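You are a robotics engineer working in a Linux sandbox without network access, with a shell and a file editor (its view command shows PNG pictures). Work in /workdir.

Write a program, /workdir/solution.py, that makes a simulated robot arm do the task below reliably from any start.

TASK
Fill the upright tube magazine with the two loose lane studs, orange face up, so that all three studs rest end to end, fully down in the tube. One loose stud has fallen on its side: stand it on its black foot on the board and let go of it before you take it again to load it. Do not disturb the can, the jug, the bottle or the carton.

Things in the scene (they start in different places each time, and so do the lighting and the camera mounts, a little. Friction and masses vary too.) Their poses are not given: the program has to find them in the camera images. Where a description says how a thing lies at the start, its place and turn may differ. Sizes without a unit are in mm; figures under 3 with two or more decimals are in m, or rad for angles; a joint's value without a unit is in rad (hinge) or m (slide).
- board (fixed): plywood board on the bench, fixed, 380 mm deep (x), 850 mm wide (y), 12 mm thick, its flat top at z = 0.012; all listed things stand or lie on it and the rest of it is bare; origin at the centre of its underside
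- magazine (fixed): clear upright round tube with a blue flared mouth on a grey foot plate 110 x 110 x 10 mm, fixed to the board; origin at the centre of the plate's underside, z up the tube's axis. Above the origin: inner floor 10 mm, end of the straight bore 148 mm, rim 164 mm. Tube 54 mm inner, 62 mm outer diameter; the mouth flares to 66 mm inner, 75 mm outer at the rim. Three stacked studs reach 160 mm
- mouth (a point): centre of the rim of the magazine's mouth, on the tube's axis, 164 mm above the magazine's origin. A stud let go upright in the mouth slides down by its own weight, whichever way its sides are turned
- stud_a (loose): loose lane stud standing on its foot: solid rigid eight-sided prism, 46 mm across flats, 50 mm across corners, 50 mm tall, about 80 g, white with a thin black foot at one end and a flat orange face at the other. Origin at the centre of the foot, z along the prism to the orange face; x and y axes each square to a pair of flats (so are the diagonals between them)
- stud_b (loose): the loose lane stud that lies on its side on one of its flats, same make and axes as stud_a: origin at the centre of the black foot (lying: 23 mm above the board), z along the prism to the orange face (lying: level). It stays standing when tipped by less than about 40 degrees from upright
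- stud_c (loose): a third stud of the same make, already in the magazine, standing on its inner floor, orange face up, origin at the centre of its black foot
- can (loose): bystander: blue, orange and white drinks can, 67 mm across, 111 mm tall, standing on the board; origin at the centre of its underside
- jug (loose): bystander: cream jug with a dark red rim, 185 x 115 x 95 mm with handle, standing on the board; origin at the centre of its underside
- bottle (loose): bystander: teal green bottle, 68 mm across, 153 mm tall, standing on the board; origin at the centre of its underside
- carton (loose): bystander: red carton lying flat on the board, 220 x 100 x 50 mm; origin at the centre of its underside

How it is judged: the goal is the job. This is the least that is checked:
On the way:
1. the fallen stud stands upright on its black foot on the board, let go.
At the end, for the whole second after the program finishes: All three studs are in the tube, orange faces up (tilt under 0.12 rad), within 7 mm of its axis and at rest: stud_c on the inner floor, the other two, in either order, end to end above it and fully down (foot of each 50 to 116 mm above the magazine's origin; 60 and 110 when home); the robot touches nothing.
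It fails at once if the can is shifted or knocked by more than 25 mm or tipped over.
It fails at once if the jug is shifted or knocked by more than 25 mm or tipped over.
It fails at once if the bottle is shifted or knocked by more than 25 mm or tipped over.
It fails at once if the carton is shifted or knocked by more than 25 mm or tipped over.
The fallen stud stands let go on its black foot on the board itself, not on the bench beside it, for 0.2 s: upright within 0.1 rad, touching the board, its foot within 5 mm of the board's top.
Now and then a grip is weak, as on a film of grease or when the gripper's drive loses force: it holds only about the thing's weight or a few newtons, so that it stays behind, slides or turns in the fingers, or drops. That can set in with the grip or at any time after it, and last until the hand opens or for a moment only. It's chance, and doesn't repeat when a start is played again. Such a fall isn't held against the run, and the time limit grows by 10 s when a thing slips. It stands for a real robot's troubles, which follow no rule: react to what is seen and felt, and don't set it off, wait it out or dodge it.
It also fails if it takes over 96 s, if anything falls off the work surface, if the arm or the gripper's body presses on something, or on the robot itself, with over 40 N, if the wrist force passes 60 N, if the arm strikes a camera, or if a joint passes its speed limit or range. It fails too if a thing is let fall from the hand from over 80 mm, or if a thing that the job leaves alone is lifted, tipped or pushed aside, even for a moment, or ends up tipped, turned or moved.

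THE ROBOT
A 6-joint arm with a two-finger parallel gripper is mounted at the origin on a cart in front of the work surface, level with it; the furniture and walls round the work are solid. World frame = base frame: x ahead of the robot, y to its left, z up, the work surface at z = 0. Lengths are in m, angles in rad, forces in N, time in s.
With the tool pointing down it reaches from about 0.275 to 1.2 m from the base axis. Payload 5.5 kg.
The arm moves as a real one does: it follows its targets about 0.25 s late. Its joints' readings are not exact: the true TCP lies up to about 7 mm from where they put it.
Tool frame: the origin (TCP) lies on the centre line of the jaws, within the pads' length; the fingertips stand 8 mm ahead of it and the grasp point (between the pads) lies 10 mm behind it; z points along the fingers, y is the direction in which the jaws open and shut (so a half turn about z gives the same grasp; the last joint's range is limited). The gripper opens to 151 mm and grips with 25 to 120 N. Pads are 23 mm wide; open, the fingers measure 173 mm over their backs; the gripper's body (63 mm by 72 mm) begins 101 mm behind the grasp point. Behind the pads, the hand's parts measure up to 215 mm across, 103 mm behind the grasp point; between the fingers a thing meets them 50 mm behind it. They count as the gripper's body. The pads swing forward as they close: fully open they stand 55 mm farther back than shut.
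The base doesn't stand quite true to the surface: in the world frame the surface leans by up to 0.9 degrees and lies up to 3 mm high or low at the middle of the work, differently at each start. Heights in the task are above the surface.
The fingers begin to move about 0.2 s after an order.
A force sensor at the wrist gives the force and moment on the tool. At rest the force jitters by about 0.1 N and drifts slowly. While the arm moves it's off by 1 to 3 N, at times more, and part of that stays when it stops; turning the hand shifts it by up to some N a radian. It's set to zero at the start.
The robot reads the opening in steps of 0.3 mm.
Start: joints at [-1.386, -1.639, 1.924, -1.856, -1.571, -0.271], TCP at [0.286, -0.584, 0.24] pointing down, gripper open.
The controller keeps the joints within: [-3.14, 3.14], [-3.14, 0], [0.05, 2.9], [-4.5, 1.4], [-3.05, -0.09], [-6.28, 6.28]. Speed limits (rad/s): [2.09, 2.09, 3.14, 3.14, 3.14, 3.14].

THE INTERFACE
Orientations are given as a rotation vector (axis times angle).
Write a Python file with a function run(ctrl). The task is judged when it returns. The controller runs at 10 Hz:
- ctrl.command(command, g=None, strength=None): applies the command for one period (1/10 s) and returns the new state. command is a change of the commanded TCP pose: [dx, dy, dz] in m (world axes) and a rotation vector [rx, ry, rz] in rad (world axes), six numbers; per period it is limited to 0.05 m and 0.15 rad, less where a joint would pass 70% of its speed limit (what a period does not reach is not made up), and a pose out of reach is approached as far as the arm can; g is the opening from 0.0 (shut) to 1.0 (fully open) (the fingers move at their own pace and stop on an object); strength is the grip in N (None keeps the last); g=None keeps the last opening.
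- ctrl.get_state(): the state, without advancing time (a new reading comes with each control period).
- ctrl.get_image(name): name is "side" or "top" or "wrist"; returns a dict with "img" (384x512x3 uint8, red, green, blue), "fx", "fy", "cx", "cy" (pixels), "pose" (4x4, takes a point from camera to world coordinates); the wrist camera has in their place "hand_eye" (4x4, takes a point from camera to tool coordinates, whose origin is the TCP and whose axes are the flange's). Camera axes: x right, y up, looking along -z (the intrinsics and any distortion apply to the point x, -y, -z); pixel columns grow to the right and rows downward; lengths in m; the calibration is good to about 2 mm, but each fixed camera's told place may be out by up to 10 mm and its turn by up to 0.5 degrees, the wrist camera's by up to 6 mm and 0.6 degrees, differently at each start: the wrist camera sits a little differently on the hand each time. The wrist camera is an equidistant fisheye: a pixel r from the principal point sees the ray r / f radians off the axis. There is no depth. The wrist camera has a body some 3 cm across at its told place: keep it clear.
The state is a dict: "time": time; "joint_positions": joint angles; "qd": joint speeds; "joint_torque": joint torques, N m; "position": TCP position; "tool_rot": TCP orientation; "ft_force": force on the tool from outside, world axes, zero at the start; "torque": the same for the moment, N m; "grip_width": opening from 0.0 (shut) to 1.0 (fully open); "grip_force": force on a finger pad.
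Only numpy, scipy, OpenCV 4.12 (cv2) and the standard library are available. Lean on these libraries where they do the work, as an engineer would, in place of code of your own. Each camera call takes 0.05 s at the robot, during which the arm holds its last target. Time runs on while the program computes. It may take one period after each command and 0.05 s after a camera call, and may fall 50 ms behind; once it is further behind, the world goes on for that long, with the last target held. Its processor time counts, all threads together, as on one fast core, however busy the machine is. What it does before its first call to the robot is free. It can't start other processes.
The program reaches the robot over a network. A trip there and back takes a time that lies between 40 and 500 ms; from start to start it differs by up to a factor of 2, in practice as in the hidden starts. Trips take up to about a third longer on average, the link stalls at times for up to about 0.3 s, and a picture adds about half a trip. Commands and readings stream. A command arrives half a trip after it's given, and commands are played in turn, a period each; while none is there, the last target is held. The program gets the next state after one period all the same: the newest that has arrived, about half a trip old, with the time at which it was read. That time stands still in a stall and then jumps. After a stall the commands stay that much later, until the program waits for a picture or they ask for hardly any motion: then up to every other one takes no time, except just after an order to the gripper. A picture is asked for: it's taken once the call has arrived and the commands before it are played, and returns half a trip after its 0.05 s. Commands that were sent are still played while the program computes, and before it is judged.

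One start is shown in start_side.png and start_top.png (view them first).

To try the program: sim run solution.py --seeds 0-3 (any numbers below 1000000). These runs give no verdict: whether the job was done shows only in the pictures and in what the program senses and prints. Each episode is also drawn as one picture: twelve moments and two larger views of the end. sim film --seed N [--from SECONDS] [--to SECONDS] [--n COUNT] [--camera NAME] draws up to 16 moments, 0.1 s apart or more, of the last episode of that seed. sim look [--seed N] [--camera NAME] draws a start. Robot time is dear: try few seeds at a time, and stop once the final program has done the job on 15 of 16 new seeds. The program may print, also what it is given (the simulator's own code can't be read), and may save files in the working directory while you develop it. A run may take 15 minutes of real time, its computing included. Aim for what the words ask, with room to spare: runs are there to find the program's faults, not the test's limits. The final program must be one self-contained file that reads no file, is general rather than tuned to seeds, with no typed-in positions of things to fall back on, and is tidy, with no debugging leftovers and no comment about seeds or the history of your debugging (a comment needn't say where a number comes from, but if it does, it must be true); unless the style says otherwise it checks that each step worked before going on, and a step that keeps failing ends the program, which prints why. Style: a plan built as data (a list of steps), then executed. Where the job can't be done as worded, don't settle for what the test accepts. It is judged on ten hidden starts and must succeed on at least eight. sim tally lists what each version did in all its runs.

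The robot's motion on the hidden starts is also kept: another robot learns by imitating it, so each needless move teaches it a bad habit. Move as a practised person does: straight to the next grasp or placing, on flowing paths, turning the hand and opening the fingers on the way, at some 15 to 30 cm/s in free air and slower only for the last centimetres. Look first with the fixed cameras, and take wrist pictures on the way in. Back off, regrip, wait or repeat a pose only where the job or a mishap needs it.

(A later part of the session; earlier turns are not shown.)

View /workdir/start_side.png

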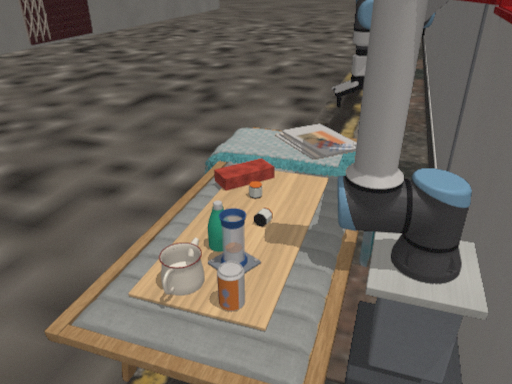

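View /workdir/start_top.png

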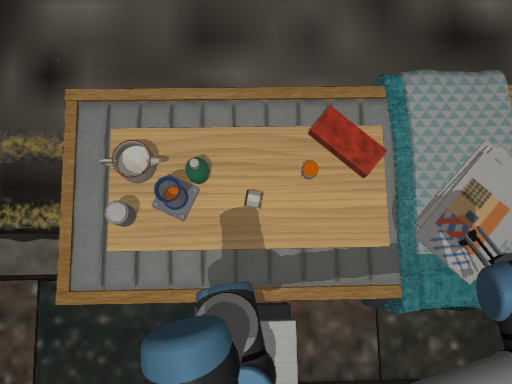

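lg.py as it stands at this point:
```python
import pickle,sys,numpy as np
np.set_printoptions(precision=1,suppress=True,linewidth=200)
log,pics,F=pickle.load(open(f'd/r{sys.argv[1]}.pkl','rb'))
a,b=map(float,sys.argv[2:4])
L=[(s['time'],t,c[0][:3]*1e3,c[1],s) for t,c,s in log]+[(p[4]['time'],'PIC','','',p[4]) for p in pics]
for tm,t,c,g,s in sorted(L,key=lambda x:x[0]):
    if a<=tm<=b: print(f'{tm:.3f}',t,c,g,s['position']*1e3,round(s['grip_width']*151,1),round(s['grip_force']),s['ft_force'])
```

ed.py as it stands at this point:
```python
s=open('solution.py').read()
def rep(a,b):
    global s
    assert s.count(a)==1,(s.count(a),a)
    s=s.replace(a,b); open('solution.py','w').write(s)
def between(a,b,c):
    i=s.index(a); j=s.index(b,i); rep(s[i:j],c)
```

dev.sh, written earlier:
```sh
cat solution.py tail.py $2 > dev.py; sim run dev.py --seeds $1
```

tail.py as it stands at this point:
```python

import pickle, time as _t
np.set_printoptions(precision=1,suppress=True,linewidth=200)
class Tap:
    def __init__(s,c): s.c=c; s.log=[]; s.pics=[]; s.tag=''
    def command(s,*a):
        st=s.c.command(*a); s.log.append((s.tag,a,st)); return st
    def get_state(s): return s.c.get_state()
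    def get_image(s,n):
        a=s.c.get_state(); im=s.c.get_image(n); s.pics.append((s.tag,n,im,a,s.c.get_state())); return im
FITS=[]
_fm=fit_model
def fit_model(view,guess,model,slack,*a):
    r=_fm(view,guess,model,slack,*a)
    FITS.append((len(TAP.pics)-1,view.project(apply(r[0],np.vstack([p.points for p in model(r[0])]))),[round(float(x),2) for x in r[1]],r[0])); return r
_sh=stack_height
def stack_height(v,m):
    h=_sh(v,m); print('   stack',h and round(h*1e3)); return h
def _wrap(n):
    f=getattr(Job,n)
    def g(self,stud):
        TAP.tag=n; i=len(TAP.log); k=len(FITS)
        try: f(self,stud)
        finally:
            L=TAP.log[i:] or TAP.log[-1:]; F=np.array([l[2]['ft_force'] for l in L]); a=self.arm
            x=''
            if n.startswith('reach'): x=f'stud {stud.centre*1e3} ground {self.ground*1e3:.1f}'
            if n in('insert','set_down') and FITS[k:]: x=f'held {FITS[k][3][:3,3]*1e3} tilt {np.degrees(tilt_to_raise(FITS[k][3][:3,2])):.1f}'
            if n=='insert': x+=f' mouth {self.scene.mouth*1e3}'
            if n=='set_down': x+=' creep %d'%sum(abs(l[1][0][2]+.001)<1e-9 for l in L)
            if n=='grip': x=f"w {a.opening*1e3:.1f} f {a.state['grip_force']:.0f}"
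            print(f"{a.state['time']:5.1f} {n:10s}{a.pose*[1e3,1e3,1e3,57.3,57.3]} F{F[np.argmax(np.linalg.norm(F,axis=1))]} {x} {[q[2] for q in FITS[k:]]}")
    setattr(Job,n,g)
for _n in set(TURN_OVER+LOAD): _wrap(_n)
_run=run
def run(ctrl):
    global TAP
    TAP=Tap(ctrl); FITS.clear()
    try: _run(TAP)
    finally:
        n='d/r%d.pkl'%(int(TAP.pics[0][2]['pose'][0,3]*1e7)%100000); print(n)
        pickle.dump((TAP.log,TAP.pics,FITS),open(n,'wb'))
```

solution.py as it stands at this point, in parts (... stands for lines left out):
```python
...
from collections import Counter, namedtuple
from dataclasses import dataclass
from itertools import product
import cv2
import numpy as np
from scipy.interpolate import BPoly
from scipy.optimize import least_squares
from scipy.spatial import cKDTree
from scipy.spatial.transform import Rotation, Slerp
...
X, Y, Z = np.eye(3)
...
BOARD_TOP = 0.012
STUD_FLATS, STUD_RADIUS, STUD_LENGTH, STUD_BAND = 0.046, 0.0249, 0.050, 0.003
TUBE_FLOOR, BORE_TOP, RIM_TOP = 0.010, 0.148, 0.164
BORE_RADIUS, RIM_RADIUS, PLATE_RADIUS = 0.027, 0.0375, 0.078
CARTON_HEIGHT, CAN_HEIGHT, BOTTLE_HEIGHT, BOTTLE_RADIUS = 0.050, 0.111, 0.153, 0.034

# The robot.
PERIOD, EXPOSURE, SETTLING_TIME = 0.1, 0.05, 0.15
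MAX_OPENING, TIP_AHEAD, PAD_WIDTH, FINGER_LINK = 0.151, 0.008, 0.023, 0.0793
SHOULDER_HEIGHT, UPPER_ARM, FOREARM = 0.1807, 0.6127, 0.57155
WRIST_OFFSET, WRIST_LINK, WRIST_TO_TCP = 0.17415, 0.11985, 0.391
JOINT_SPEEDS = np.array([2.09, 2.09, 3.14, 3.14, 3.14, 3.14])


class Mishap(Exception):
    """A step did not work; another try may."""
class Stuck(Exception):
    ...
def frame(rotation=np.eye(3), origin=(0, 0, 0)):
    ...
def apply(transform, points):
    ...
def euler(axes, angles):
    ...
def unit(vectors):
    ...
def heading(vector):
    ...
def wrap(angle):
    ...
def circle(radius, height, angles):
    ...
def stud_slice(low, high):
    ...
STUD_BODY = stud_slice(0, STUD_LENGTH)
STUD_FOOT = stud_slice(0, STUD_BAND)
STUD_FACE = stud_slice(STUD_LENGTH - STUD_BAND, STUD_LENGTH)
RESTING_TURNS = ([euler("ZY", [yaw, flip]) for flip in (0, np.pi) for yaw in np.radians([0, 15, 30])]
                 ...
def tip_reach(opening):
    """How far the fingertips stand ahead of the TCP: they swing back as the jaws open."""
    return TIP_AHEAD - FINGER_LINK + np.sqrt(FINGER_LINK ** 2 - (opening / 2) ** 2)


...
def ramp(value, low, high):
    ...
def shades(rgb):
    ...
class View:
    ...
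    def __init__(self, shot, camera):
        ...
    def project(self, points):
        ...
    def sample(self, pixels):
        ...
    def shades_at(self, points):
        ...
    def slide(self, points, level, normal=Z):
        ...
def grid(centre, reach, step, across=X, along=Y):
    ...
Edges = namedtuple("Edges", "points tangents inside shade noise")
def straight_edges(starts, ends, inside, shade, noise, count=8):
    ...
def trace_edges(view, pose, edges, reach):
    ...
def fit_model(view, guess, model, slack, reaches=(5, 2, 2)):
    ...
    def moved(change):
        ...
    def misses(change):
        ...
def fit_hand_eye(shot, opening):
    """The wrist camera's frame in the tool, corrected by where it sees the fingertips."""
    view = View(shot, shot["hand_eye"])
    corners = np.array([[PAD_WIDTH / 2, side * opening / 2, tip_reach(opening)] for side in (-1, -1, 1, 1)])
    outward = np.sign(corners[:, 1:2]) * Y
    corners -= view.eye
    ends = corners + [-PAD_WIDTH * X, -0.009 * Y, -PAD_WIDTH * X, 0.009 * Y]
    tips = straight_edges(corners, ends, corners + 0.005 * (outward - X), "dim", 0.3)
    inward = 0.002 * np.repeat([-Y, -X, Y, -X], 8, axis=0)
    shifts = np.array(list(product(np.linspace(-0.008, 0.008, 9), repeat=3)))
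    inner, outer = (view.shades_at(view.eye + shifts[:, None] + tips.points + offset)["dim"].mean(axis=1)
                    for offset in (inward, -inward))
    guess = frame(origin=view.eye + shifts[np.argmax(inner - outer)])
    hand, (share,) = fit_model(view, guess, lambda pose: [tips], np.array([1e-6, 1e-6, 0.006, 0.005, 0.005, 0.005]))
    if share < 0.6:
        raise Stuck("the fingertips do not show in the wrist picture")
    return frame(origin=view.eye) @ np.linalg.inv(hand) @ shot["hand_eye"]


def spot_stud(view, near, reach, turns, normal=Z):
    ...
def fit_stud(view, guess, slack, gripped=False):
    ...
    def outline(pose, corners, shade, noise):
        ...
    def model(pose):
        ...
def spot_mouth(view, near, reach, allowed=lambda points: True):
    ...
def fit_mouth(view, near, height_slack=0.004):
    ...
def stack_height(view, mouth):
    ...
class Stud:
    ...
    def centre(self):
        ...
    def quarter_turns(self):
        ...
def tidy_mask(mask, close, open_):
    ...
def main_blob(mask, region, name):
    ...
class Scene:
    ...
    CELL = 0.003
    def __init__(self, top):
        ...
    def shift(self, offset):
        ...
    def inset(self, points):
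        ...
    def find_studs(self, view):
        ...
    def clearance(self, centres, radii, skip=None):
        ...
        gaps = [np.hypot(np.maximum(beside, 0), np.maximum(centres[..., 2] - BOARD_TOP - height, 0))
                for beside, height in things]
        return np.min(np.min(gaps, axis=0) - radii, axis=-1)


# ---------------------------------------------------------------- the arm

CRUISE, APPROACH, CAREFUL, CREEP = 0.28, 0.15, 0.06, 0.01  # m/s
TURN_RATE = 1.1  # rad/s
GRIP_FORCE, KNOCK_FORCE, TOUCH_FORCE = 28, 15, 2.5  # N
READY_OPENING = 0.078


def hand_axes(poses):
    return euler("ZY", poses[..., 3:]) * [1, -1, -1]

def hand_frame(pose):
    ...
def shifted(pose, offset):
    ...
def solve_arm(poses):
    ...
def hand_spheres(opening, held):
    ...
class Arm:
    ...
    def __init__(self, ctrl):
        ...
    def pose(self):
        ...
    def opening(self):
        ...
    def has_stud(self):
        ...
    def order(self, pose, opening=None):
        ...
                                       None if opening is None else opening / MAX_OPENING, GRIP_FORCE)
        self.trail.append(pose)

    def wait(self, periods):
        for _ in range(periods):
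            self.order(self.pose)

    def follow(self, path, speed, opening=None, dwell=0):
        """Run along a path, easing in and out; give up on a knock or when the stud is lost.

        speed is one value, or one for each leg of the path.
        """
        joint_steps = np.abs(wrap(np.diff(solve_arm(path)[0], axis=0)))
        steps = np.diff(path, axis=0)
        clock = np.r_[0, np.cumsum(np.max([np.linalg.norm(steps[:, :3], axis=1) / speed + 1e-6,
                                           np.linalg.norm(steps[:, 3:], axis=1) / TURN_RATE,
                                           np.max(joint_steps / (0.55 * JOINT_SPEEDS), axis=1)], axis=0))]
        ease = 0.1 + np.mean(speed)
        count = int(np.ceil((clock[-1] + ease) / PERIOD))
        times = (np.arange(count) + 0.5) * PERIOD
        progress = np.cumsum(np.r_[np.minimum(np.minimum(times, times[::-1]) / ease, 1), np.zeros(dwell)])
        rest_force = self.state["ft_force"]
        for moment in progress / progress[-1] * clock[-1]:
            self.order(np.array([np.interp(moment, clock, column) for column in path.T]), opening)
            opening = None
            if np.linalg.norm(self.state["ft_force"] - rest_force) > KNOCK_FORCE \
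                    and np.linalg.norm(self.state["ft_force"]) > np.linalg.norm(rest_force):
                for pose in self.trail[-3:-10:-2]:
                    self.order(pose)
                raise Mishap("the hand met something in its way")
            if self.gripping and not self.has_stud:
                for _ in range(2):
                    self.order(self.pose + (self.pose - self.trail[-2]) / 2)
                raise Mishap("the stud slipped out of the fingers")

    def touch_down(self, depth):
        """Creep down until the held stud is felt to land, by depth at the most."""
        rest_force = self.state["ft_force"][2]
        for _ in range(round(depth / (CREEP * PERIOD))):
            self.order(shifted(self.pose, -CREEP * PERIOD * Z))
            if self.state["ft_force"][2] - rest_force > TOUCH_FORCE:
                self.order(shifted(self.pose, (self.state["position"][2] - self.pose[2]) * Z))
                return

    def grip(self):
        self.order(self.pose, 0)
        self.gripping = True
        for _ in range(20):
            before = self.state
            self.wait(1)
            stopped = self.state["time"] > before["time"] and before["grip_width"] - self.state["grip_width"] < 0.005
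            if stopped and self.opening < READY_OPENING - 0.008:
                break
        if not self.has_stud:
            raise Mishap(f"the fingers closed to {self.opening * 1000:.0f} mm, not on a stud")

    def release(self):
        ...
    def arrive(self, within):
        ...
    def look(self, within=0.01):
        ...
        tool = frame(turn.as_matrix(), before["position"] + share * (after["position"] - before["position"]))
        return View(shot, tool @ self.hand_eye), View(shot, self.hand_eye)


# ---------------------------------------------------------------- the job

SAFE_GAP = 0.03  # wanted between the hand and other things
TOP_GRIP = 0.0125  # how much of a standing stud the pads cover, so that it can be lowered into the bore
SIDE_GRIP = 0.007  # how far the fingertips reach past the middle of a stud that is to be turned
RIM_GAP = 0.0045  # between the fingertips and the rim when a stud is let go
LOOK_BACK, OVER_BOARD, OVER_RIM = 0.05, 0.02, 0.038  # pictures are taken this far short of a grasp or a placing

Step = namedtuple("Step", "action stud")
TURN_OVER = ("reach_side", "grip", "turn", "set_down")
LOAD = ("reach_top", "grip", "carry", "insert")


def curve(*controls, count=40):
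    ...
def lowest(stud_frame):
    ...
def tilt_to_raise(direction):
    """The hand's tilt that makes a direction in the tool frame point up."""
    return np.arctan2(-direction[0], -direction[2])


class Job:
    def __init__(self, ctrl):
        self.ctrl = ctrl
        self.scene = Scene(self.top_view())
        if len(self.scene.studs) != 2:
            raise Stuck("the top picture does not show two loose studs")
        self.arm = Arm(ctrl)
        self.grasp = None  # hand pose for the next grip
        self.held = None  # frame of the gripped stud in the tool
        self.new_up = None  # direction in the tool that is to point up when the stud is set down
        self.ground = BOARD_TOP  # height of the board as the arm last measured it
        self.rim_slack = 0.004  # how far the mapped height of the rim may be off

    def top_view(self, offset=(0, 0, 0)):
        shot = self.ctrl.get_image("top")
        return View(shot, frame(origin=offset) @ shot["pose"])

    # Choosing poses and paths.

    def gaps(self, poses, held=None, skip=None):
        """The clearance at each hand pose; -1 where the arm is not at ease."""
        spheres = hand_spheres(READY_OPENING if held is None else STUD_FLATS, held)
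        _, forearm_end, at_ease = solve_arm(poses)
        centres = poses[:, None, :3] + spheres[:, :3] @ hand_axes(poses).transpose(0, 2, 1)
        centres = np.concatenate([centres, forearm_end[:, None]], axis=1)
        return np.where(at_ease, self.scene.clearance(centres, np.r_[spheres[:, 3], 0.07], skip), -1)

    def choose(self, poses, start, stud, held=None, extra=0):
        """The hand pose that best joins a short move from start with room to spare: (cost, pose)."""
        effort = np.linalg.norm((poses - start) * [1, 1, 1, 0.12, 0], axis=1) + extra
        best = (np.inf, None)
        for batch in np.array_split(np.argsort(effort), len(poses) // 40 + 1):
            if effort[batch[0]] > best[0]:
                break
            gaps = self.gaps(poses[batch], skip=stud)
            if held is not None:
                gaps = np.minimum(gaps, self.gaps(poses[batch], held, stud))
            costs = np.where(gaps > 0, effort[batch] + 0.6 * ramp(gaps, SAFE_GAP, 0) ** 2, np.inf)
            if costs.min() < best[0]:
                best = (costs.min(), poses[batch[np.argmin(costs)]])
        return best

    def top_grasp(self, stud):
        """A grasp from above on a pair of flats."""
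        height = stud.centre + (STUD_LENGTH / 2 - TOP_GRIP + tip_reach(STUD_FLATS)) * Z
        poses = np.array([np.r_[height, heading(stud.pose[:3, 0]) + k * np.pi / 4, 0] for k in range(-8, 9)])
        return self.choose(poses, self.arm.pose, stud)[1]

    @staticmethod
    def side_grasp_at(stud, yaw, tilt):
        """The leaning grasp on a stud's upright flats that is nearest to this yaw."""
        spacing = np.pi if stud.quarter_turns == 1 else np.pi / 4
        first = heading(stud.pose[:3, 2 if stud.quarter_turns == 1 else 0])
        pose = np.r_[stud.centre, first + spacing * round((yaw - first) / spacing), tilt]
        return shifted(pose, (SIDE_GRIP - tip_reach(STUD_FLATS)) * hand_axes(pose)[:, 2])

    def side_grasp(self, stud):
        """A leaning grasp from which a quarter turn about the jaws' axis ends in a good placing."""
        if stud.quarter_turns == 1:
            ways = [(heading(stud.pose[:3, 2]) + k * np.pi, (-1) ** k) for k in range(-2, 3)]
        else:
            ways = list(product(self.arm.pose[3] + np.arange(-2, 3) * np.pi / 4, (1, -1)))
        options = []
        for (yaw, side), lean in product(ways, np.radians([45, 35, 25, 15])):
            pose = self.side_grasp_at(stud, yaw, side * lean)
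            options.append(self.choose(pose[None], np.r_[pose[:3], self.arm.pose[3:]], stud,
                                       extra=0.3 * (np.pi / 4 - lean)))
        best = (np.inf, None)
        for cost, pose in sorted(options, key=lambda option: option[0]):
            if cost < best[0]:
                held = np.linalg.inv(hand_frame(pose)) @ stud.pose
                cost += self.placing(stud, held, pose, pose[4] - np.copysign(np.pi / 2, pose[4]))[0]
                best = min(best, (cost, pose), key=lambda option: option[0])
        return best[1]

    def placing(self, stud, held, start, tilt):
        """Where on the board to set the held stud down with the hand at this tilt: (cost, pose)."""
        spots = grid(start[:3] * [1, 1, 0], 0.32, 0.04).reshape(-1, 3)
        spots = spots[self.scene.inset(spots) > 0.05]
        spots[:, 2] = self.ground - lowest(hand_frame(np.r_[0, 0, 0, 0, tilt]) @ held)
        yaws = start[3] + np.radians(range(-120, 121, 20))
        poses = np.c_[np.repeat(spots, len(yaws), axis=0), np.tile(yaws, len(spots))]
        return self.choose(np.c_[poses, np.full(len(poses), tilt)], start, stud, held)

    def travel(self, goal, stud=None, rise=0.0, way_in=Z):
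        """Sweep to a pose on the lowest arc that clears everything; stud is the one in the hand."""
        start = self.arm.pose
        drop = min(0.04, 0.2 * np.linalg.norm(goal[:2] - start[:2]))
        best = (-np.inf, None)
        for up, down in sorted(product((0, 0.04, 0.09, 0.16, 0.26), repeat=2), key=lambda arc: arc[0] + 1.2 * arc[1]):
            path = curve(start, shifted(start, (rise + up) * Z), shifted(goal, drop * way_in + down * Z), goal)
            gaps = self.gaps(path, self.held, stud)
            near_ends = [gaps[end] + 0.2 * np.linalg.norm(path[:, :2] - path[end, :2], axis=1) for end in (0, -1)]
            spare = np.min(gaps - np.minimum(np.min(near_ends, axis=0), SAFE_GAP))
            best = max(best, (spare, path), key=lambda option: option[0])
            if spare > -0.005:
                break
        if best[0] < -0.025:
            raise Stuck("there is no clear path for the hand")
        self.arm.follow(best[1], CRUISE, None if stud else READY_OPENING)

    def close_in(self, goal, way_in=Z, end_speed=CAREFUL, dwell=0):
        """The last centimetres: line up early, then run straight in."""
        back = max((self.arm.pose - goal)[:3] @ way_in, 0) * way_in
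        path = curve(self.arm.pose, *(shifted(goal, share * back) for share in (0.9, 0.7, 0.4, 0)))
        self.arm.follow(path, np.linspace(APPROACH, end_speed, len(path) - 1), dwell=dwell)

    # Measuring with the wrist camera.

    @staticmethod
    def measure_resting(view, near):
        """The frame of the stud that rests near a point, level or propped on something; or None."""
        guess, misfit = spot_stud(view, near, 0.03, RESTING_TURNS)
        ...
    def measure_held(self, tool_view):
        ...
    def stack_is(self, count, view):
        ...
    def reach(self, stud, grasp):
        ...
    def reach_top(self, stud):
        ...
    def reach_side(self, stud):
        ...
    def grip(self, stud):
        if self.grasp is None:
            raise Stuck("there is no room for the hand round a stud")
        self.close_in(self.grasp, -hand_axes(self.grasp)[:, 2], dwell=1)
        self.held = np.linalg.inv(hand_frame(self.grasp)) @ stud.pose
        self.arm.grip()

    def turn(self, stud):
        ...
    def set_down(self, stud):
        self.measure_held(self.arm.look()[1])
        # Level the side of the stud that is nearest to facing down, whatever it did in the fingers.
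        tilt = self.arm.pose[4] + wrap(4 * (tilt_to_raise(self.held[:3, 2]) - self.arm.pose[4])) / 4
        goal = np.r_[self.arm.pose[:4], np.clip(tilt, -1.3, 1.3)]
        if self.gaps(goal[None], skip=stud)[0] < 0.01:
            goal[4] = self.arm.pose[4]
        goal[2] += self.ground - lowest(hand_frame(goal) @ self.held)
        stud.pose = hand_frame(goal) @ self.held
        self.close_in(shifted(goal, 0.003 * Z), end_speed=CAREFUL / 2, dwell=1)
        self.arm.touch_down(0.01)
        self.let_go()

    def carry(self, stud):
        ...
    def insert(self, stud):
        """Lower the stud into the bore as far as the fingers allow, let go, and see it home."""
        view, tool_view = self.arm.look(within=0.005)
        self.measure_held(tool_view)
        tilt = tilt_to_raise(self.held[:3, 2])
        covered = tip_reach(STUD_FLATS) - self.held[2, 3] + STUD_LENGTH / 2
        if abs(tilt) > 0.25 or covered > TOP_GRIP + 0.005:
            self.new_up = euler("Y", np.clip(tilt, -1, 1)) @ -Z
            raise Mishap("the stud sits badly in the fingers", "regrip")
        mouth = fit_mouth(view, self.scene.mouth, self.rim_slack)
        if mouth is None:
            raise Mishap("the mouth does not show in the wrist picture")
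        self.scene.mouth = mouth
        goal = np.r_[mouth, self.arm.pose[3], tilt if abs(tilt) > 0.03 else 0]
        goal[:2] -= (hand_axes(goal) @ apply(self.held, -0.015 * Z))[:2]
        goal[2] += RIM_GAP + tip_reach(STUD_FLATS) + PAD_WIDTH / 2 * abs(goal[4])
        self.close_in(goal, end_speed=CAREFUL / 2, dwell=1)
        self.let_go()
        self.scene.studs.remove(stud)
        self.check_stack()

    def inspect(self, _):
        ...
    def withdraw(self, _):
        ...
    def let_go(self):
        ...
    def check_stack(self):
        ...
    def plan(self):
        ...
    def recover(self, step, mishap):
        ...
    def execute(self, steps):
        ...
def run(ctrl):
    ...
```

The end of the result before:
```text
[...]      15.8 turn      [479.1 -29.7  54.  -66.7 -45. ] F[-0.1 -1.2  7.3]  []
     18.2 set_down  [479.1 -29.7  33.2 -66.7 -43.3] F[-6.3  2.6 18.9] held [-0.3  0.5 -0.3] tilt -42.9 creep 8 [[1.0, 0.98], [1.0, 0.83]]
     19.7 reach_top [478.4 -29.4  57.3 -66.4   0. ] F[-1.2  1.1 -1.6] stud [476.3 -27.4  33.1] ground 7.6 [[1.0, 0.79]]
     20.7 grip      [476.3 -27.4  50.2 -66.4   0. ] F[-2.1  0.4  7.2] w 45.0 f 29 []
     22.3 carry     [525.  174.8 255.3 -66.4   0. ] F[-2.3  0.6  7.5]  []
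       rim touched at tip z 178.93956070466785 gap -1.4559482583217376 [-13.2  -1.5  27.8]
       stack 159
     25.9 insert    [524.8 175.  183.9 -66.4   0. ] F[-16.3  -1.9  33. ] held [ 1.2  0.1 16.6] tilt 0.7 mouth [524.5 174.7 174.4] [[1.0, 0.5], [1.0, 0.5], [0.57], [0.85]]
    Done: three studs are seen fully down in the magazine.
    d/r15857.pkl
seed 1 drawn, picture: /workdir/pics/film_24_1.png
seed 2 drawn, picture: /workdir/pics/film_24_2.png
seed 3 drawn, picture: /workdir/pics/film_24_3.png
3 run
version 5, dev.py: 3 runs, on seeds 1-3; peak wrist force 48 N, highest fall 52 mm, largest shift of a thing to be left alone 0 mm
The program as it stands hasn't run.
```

```bash
cd /workdir; python3 lg.py 60727 5 7.5 | cut -c1-120; cat > touch.py <<'E'
def _r(ctrl):
    j=Job(ctrl); a=j.arm; s=j.plan()[0].stud
    def m(t):
        j.measure_held(a.look(.002)[1]); print('   ',t,j.held[:3,3]*1e3,a.state['position'][2]*1e3,a.opening*1e3)
    def creep(t):
        a.wait(4); f=a.state['ft_force'][2]
        for i in range(60):
            a.order(shifted(a.pose,-.0004*Z))
            if a.state['ft_force'][2]-f>2: break
        print('   ',t,a.state['position'][2]*1e3,a.state['ft_force']); a.order(shifted(a.pose,.002*Z))
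    j.reach_top(s); j.grip(s); m('gripped')
    a.follow(curve(a.pose,shifted(a.pose,.05*Z)),.2); m('lifted'); a.wait(20); m('later')
    a.follow(curve(a.pose,shifted(a.pose,-.04*Z)),.05); creep('foot touch'); j.let_go()
    a.follow(curve(a.pose,shifted(a.pose,.04*Z)),.2); a.follow(curve(a.pose,shifted(a.pose,-.08*Y)),.2,.045)
    p=a.pose.copy(); p[2]=j.ground+.016; a.follow(curve(a.pose,p),.08); creep('tip touch')
_run=_r
E
bash dev.sh 1-2 touch.py
```

```text
5.025 grip [0. 0. 0.] None [512.   -6.4  57.2] 75.4 0 [ 0.2 -0.2  0.1]
5.125 grip [0. 0. 0.] None [512.   -6.4  56.7] 59.8 0 [0.4 0.  0.3]
5.217 grip [0. 0. 0.] None [512.   -6.4  56.5] 45.3 20 [-5.8  3.2 31.8]
5.325 grip [0. 0. 0.] None [512.4  -6.6  56.7] 44.7 30 [-1.8  1.6  8.8]
5.425 carry [0.  0.1 3.6] None [512.4  -6.6  56.7] 44.7 30 [-2.5  1.9  9.9]
5.525 carry [ 0.1  0.4 10.7] None [512.3  -6.5  56.8] 44.7 29 [ 0.5  0.3 -0.6]
5.625 carry [ 0.6  1.8 17.8] None [511.8  -6.3  58.4] 44.7 29 [-0.5  0.7 -1.6]
5.717 carry [ 1.6  4.8 24.5] None [511.9  -6.   63.5] 44.7 29 [-0.7  0.1 -3. ]
5.825 carry [ 2.7  8.3 25.7] None [512.4  -5.   75.3] 44.7 29 [-0.5  0.2 -2.7]
5.925 carry [ 3.7 11.3 24.4] None [513.7  -2.3  92.1] 44.7 29 [-1.   0.6 -3.2]
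6.025 carry [ 4.6 14.  22.8] None [516.    2.8 113. ] 44.7 29 [ 0.5 -0.6 -1.2]
6.125 carry [ 5.4 16.4 21. ] None [519.   10.6 135.7] 44.7 29 [ 0.1  0.5 -1.3]
6.225 carry [ 6.1 18.5 19. ] None [522.8  21.3 158.7] 44.7 29 [-0.5  1.3 -0.3]
6.325 carry [ 6.7 20.3 16.7] None [527.3  34.6 180.9] 45.5 12 [-1.  -0.6 -2.1]
6.425 carry [ 7.3 22.1 14.1] None [532.5  50.4 201.7] 45.8 8 [1.4 1.  0. ]
6.525 carry [ 7.2 22.   9.5] None [538.3  68.2 220.6] 44.1 35 [ 0.5 -0.7 -0.4]
6.625 carry [ 5.5 16.7  2.6] None [544.8  87.9 237.2] 44.1 35 [ 0.8 -0.2 -1. ]
6.725 carry [ 2.8  8.6 -4.7] None [551.4 108.3 250.5] 44.1 35 [-0.3 -1.3  0.6]
6.825 carry [ 0.3  0.8 -3.4] None [557.3 127.  258.9] 44.1 35 [-0.1  1.3 -1.5]
6.925 insert [0. 0. 0.] None [561.6 141.4 261.9] 44.1 35 [-0.6  1.8 -0.5]
7.025 insert [0. 0. 0.] None [564.  150.3 261.7] 44.1 35 [ 0.4  0.7 -0.8]
7.125 insert [0. 0. 0.] None [565.2 155.  261.1] 44.1 35 [-0.3  1.1 -0.4]
7.283 PIC   [566.1 158.1 260.5] 44.1 35 [ 0.  -0.3 -1.2]
7.383 insert [ 0.8  0.5 -3.6] None [566.3 158.9 260.4] 44.1 35 [-0.3 -0.1 -0.7]
7.483 insert [ 0.9  0.5 -9.7] None [566.5 159.3 260. ] 44.1 35 [-0.3 -0.  -0.4]
seed 1: ran (20.25 s, 0.33 s of it while the program computed)
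  peaks (forces smoothed over 0.04 s; joint_speed as a share of its limit): {'wrist_N': 28.7, 'joint_speed': 0.28}
  printed:
      3.7 reach_top [503.8   6.4 102.1 -60.    0. ] F[-0.3  0.9  3.3] stud [512.   -6.7  39.3] ground 14.2 [[1.0, 0.97]]
      5.3 grip      [512.   -6.7  56.4 -58.4   0. ] F[-7.   1.6 15.4] w 44.7 f 30 []
        gripped [-0.6  0.3 19.1] 56.750179790383655 44.69920424403183
        lifted [-1.2  0.4 19.9] 105.76792211492574 44.69920424403183
        later [-1.5  0.5 20.1] 106.27934126724027 44.69920424403183
        foot touch 56.814031706859254 [-0.5  0.6  2.8]
        tip touch 21.436447981400658 [-1.4  1.3  5.7]
    d/r60727.pkl
seed 2: ran (20.29 s, 0.35 s of it while the program computed)
  peaks (forces smoothed over 0.04 s; joint_speed as a share of its limit): {'wrist_N': 42.48, 'joint_speed': 0.24}
  printed:
      3.4 reach_top [ 554.1 -146.6  102.1  -75.     0. ] F[ 1.  -2.  -1.8] stud [ 547.9 -149.1   35.7] ground 10.5 [[1.0, 0.97]]
      5.0 grip      [ 547.9 -149.1   52.8  -70.9    0. ] F[-0.9  0.8  7.6] w 45.0 f 30 []
        gripped [-0.2  0.3 18.2] 53.12366327781016 44.97857427055703
        lifted [-0.2  0.3 18. ] 102.46159924572746 44.97857427055703
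        later [-0.2  0.3 17.9] 102.70260139012292 44.97857427055703
        foot touch 53.34031306169944 [-0.9 -0.1  3.1]
        tip touch 18.45968139768879 [-3.8  3.2 10.9]
    d/r44293.pkl
seed 1 drawn, picture: /workdir/pics/film_26_1.png
seed 2 drawn, picture: /workdir/pics/film_26_2.png
2 run
```

```bash
cd /workdir; python3 - <<'E'
from ed import *
rep('MAX_OPENING, TIP_AHEAD, PAD_WIDTH, FINGER_LINK = 0.151, 0.008, 0.023, 0.0793\n','''MAX_OPENING, PAD_WIDTH, FINGER_LINK = 0.151, 0.023, 0.0793
PAD_AHEAD = 0.008  # from the TCP to the shut pads' front edges
TIP_BEYOND = 0.004  # the fingertips make contact this far beyond the edges that the camera sees
''')
rep('return TIP_AHEAD - ','return PAD_AHEAD + TIP_BEYOND - ')
rep('''    corners = np.array([[PAD_WIDTH / 2, side * opening / 2, tip_reach(opening)] for''','''    ahead = tip_reach(opening) - TIP_BEYOND
    corners = np.array([[PAD_WIDTH / 2, side * opening / 2, ahead] for''')
rep('TOP_GRIP = 0.0125','TOP_GRIP = 0.0165')
rep('SIDE_GRIP = 0.007','SIDE_GRIP = 0.010')
rep(', CREEP = 0.28, 0.15, 0.06, 0.01',' = 0.28, 0.15, 0.06')
rep('28, 15, 2.5','28, 15, 6')
rep('def follow(self, path, speed, opening=None, dwell=0):','def follow(self, path, speed, opening=None, dwell=0, landing=False):')
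rep('one for each leg of the path.','one for each leg of the path.  A landing ends early on contact near its end.')
between('            if np.linalg.norm(self.state["ft_force"] - rest_force)','                for pose in self.trail','''            force, height = self.state["ft_force"], self.state["position"][2]
            if landing and force[2] - rest_force[2] > TOUCH_FORCE and height < path[-1, 2] + 0.006:
                self.order(shifted(self.pose, (height + 0.001 - self.pose[2]) * Z))
                return
            if np.linalg.norm(force - rest_force) > KNOCK_FORCE and np.linalg.norm(force) > np.linalg.norm(rest_force):
''')
between('    def touch_down','    def grip(self):','')
between('    def close_in','    # Measuring','''    def close_in(self, goal, way_in=Z):
        """The last centimetres: line up early, then run straight in, more slowly with a stud in hand."""
        back = max((self.arm.pose - goal)[:3] @ way_in, 0) * way_in
        path = curve(self.arm.pose, *(shifted(goal, share * back) for share in (0.9, 0.7, 0.4, 0)))
        landing = self.held is not None
        speeds = np.linspace(APPROACH, CAREFUL / 2 if landing else CAREFUL, len(path) - 1)
        self.arm.follow(path, speeds, dwell=1, landing=landing)

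''')
rep('-hand_axes(self.grasp)[:, 2], dwell=1)','-hand_axes(self.grasp)[:, 2])')
rep('shifted(goal, 0.003 * Z), end_speed=CAREFUL / 2, dwell=1)\n        self.arm.touch_down(0.01)','shifted(goal, BOARD_GAP * Z))')
rep('self.close_in(goal, end_speed=CAREFUL / 2, dwell=1)','self.close_in(goal)')
rep('LOOK_BACK, OVER','BOARD_GAP = 0.001  # between a stud and the board when it is let go\nLOOK_BACK, OVER')
E
sed -i "/creep/d" tail.py; python3 - <<'E'
s=open('/workdir/tail.py').read()
s=s.replace("            print(f\"{a.state","            if n in('carry','turn'): x='fmin %.0f'%min(l[2]['grip_force'] for l in L)\n            print(f\"{a.state")
open('/workdir/tail.py','w').write(s)
E
bash dev.sh 4-9; sim tally | tail -2
```

```text
seed 4: ran (25.35 s, 0.38 s of it while the program computed)
  peaks (forces smoothed over 0.04 s; joint_speed as a share of its limit): {'wrist_N': 9.44, 'joint_speed': 0.37}
  printed:
      3.2 reach_top [412.  -91.1 102.1 -45.    0. ] F[ 0.8 -0.4 -2.3] stud [422.8 -95.4  42. ] ground 16.9 [[1.0, 0.95]]
      4.8 grip      [422.8 -95.4  59.1 -46.8   0. ] F[-1.1  1.7  8.2] w 45.0 f 30 []
      6.7 carry     [545.3 153.5 263.2 -46.8   0. ] F[-1.7  2.1  9.4] fmin 29 []
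       stack 109
      9.2 insert    [542.5 158.3 191.1 -46.8   0. ] F[ 2.6  0.4 -0.5] held [-0.3  0.2 18.3] tilt -0.5 mouth [542.7 157.5 179.5] [[1.0, 0.5], [1.0, 0.52], [0.55], [0.97]]
     11.6 reach_side[ 442.9 -229.6   76.4  -96.    45. ] F[1.3 2.4 1.4] stud [ 447.3 -195.3   40.8] ground 16.9 [[1.0, 0.85]]
     13.1 grip      [ 447.3 -194.3   39.8  -92.9   45. ] F[-1.6 -1.   9. ] w 45.3 f 28 []
     15.0 turn      [ 447.3 -194.3   61.7  -92.9  -45. ] F[-1.8 -1.1  9.4] fmin 28 []
     16.4 set_down  [ 447.3 -194.3   42.7  -92.9  -43.9] F[ 0.4  1.4 -1.5] held [-0.7  0.3 -1.2] tilt -44.8 [[1.0, 1.0], [1.0, 0.96]]
     18.0 reach_top [ 447.1 -193.3   64.   -93.2    0. ] F[1.2 2.  0.2] stud [ 446.2 -191.4   42.5] ground 17.4 [[1.0, 0.99]]
     19.0 grip      [ 446.2 -191.4   59.6  -93.5    0. ] F[-0.1  0.5  5.2] w 44.7 f 30 []
     21.0 carry     [542.7 157.5 259.7 -93.5   0. ] F[-0.3  0.8  5.1] fmin 29 []
       stack 158
     23.4 insert    [544.1 158.  190.8 -93.5   0. ] F[ 1.8  0.8 -1.1] held [-0.2  0.1 18.4] tilt 0.5 mouth [543.8 158.3 179.4] [[1.0, 0.25], [1.0, 0.25], [0.55], [0.88]]
    Done: three studs are seen fully down in the magazine.
    d/r39302.pkl
seed 5: ran (24.56 s, 0.42 s of it while the program computed)
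  peaks (forces smoothed over 0.04 s; joint_speed as a share of its limit): {'wrist_N': 8.26, 'joint_speed': 0.41}
  printed:
      3.3 reach_top [ 587.9 -201.   102.1  -45.     0. ] F[-0.7 -0.7  2.6] stud [ 592.8 -202.8   35.1] ground 9.8 [[1.0, 0.97]]
      4.9 grip      [ 592.8 -202.8   52.2  -47.1    0. ] F[-1.   0.7  7.3] w 44.7 f 30 []
      6.7 carry     [540.8  78.5 256.4 -47.1   0. ] F[-1.2  0.7  8. ] fmin 30 []
       stack 113
      9.2 insert    [537.9  80.  188.5 -47.1   0. ] F[ 0.5  1.7 -1.8] held [-0.3  0.2 18.2] tilt -0.6 mouth [538.   80.2 176.7] [[0.98, 0.52], [0.98, 0.5], [0.56], [0.97]]
     10.9 reach_side[ 540.5 -115.7   69.4  -60.    45. ] F[0.8 2.2 1.6] stud [521.1 -82.3  34.6] ground 11.2 [[1.0, 0.82]]
     12.6 grip      [520.6 -81.4  33.6 -64.   45. ] F[-0.2 -1.4  5.6] w 45.3 f 28 []
     14.5 turn      [480.6 -81.4  55.6 -64.  -45. ] F[-0.3 -1.5  6.1] fmin 28 []
     16.0 set_down  [480.6 -81.4  35.5 -64.  -44.7] F[ 0.1  0.6 -1.7] held [ 0.2  0.2 -2.5] tilt -45.2 [[1.0, 0.96], [1.0, 0.96]]
     17.6 reach_top [479.8 -80.2  58.3 -63.9   0. ] F[ 1.3 -2.   1. ] stud [477.4 -78.8  35.6] ground 10.3 [[1.0, 0.95]]
     18.6 grip      [477.4 -78.8  52.7 -64.5   0. ] F[-0.4  0.1  5.4] w 45.0 f 30 []
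     20.2 carry     [538.   80.2 257.  -64.5   0. ] F[-0.5  0.1  5.9] fmin 29 []
       stack 158
     22.6 insert    [538.6  80.5 189.  -64.5   0. ] F[1.5 0.9 0.4] held [-0.   0.3 17.3] tilt -0.4 mouth [538.4  80.6 176.9] [[1.0, 0.5], [1.0, 0.5], [0.57], [0.97]]
    Done: three studs are seen fully down in the magazine.
    d/r75623.pkl
seed 6: ran (25.82 s, 0.33 s of it while the program computed)
  peaks (forces smoothed over 0.04 s; joint_speed as a share of its limit): {'wrist_N': 10.33, 'joint_speed': 0.38}
  printed:
      3.2 reach_top [ 472.6 -216.1  102.1  -60.     0. ] F[-0.3 -1.8  1.2] stud [ 473.4 -211.8   41.1] ground 16.1 [[1.0, 0.99]]
      4.8 grip      [ 473.4 -211.8   58.2  -60.3    0. ] F[-2.   1.4  8.3] w 44.7 f 30 []
      6.9 carry     [484.9 182.7 262.3 -60.3   0. ] F[-2.3  1.7  8.7] fmin 29 []
       stack 117
      9.5 insert    [486.2 182.2 192.1 -60.3   0. ] F[-1.1  1.5 -0.1] held [ 0.9  0.1 17. ] tilt 1.0 mouth [486.1 181.7 180.4] [[1.0, 0.31], [1.0, 0.33], [0.6], [0.84]]
     11.7 reach_side[ 466.3 -114.9   75.5  -48.    45. ] F[-0.8  2.5  2.1] stud [442.4 -90.2  40.3] ground 17.2 [[1.0, 0.64]]
     13.3 grip      [441.8 -89.5  39.3 -48.8  45. ] F[ 0.1 -1.3  9.6] w 45.3 f 29 []
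     15.2 turn      [481.8 -89.5  61.2 -68.8 -45. ] F[ 0.2 -1.3 10.1] fmin 29 []
     16.7 set_down  [481.8 -89.5  42.  -68.8 -45.2] F[ 0.2  1.3 -1.8] held [ 0.4  0.2 -1.6] tilt -45.3 [[1.0, 1.0], [1.0, 1.0]]
     18.4 reach_top [481.3 -88.8  64.5 -68.9   0. ] F[ 0.3 -2.2  0.7] stud [479.7 -87.7  41. ] ground 15.8 [[1.0, 0.99]]
     19.4 grip      [479.7 -87.7  58.  -69.3   0. ] F[-6.6  3.7 31.4] w 44.7 f 30 []
     21.1 carry     [486.1 181.7 260.6 -69.3   0. ] F[-0.8  0.7  6.1] fmin 29 []
       stack 161
     23.9 insert    [486.6 182.1 191.9 -69.3   0. ] F[-0.4  2.2  0.4] held [-0.1  0.2 17.8] tilt -0.4 mouth [486.3 182.  180.4] [[1.0, 0.31], [1.0, 0.31], [0.58], [0.85]]
    Done: three studs are seen fully down in the magazine.
    d/r86538.pkl
seed 7: ran (27.41 s, 0.51 s of it while the program computed)
  peaks (forces smoothed over 0.04 s; joint_speed as a share of its limit): {'wrist_N': 9.78, 'joint_speed': 0.49}
  printed:
      4.0 reach_top [498.5  51.  102.1 -60.    0. ] F[ 2.4 -1.9  0. ] stud [497.9  50.8  39.2] ground 13.9 [[1.0, 0.93]]
      5.5 grip      [497.9  50.8  56.3 -64.5   0. ] F[-6.   0.  17.2] w 45.0 f 30 []
      7.0 carry     [641.4 108.8 260.6 -64.5   0. ] F[-3.   0.6  9.7] fmin 29 []
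       stack 111
      9.4 insert    [639.9 110.1 191.7 -64.5   0. ] F[-0.4  0.4 -1.5] held [ 0.6  0.1 17. ] tilt -0.2 mouth [640.6 109.2 180.7] [[1.0, 0.52], [1.0, 0.52], [0.59], [0.92]]
     12.4 reach_side[ 429.6 -359.1   73.6  -84.    45. ] F[-2.3  0.1  2.4] stud [ 423.2 -324.    33.8] ground 10.0 [[0.98, 0.88]]
     14.1 grip      [ 423.  -323.    32.8  -79.6   45. ] F[-1.3 -0.1  9.8] w 45.3 f 29 []
     16.1 turn      [ 423.  -363.    54.8  -79.6  -45. ] F[-0.6 -1.   6.4] fmin 29 []
     17.6 set_down  [ 423.  -363.    35.7  -79.6  -43.8] F[ 0.2  1.2 -1.8] held [ 0.3  0.6 -0.9] tilt -44.4 [[1.0, 0.92], [1.0, 0.85]]
     19.3 reach_top [ 422.4 -363.    57.4  -79.1    0. ] F[ 1.  -0.6  1.7] stud [ 419.6 -357.8   34.4] ground 9.1 [[1.0, 0.93]]
     20.4 grip      [ 419.6 -357.8   51.5  -78.9    0. ] F[ 2.2 -2.2  3. ] w 44.7 f 30 []
     22.9 carry     [640.6 109.2 261.1 -78.9   0. ] F[-0.1  0.2  4.7] fmin 29 []
       stack 159
     25.4 insert    [640.8 109.6 192.1 -78.9   0. ] F[ 0.3  0.6 -2.2] held [-0.8  0.2 18.6] tilt -1.6 mouth [640.9 109.5 180.7] [[1.0, 0.29], [1.0, 0.27], [0.59], [0.93]]
    Done: three studs are seen fully down in the magazine.
    d/r88507.pkl
seed 8: ran (25.35 s, 0.28 s of it while the program computed)
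  peaks (forces smoothed over 0.04 s; joint_speed as a share of its limit): {'wrist_N': 8.09, 'joint_speed': 0.38}
  printed:
      2.8 reach_top [ 483.8 -324.2  102.1  -45.     0. ] F[ 0.6  2.  -2.1] stud [ 485.2 -320.8   38.4] ground 13.3 [[1.0, 0.96]]
      4.3 grip      [ 485.2 -320.8   55.5  -48.7    0. ] F[-5.4  3.5 12.2] w 45.0 f 30 []
      6.6 carry     [496.5 114.  259.6 -48.7   0. ] F[-1.4  1.9  7.7] fmin 29 []
       stack 113
      9.2 insert    [495.4 114.8 187.2 -48.7   0. ] F[ 1.6  1.  -0.8] held [-0.4  0.3 18. ] tilt -0.4 mouth [495.9 114.7 176.2] [[1.0, 0.31], [1.0, 0.31], [0.6], [0.84]]
     11.6 reach_side[ 542.9 -182.2   72.7 -108.    45. ] F[-2.5 -1.3 -1.6] stud [ 555.3 -146.4   36.8] ground 13.2 [[1.0, 0.81]]
     13.2 grip      [ 555.6 -145.5   35.8 -109.1   45. ] F[-3.1  1.2  9.2] w 45.3 f 28 []
     15.1 turn      [ 515.6 -145.5   57.8 -109.1  -45. ] F[-2.6 -0.2  6.9] fmin 28 []
     16.7 set_down  [ 515.6 -145.5   37.6 -109.1  -44.2] F[-0.1  1.7 -1.2] held [ 0.4  0.1 -2.1] tilt -44.4 [[1.0, 0.92], [1.0, 0.94]]
     18.3 reach_top [ 515.8 -144.4   60.4 -109.2    0. ] F[ 0.8  2.8 -0. ] stud [ 515.8 -142.5   37.9] ground 12.8 [[1.0, 1.0]]
     19.3 grip      [ 515.8 -142.5   55.  -108.9    0. ] F[-0.6  1.   4.7] w 45.0 f 30 []
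     21.0 carry     [ 495.9  114.7  256.4 -108.9    0. ] F[-1.   1.2  5.4] fmin 29 []
       stack 159
     23.4 insert    [ 497.3  115.5  187.5 -108.9    0. ] F[-1.3  2.5  0.2] held [-0.3  0.3 17.9] tilt 0.1 mouth [497.5 115.5 176.4] [[1.0, 0.48], [1.0, 0.46], [0.61], [0.85]]
    Done: three studs are seen fully down in the magazine.
    d/r34508.pkl
seed 9: ran (26.74 s, 0.42 s of it while the program computed)
  peaks (forces smoothed over 0.04 s; joint_speed as a share of its limit): {'wrist_N': 10.15, 'joint_speed': 0.52}
  printed:
      3.2 reach_top [ 413.2 -145.6  102.1  -60.     0. ] F[-0.7 -2.2  0.8] stud [ 402.9 -151.9   38.6] ground 13.3 [[1.0, 0.9]]
      4.8 grip      [ 402.9 -151.9   55.7  -55.4    0. ] F[-2.7  1.8  9.4] w 45.0 f 30 []
      6.9 carry     [631.9 161.6 259.9 -55.4   0. ] F[-2.5  1.6  9.2] fmin 29 []
       stack 111
      9.6 insert    [633.4 165.  186.4 -55.4   0. ] F[ 0.8  0.1 -2.2] held [ 0.7  0.1 16.1] tilt 1.3 mouth [633.1 165.5 174.3] [[1.0, 0.54], [1.0, 0.52], [0.58], [0.94]]
     12.1 reach_side[ 537.4 -183.9   72.9  -48.    45. ] F[-1.9 -2.2 -2.6] stud [ 513.8 -156.5   37.3] ground 13.7 [[1.0, 0.86]]
     13.8 grip      [ 513.2 -155.7   36.3  -52.9   45. ] F[-0.4 -0.9  5. ] w 45.3 f 29 []
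     15.7 turn      [ 553.2 -155.7   58.2  -52.9  -45. ] F[-0.3 -1.1  5.3] fmin 28 []
     17.2 set_down  [ 553.2 -155.7   39.3  -52.9  -44.2] F[-0.4 -0.6 -1.3] held [-0.5  0.1 -1.2] tilt -44.5 [[1.0, 1.0], [1.0, 1.0]]
     18.9 reach_top [ 552.4 -154.9   60.9  -53.5    0. ] F[-1.1 -0.2 -0.8] stud [ 550.2 -153.1   38.2] ground 12.9 [[1.0, 0.97]]
     20.1 grip      [ 550.2 -153.1   55.3  -53.6    0. ] F[-0.6 -0.1  4.4] w 44.7 f 30 []
     22.1 carry     [633.1 165.5 254.6 -53.6   0. ] F[-0.7 -0.   4.6] fmin 29 []
       stack 157
     24.8 insert    [633.4 164.8 186.9 -53.6   0. ] F[-1.   1.1 -1.2] held [-0.4  0.2 17.9] tilt -0.6 mouth [633.  165.3 174.2] [[1.0, 0.62], [1.0, 0.54], [0.59], [0.82]]
    Done: three studs are seen fully down in the magazine.
    d/r18397.pkl
seed 4 drawn, picture: /workdir/pics/film_32_4.png
seed 5 drawn, picture: /workdir/pics/film_32_5.png
seed 6 drawn, picture: /workdir/pics/film_32_6.png
seed 7 drawn, picture: /workdir/pics/film_32_7.png
seed 8 drawn, picture: /workdir/pics/film_32_8.png
seed 9 drawn, picture: /workdir/pics/film_32_9.png
6 run
version 7, dev.py: 6 runs, on seeds 4-9; peak wrist force 10 N, highest fall 54 mm, largest shift of a thing to be left alone 0 mm
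The program as it stands hasn't run.
```

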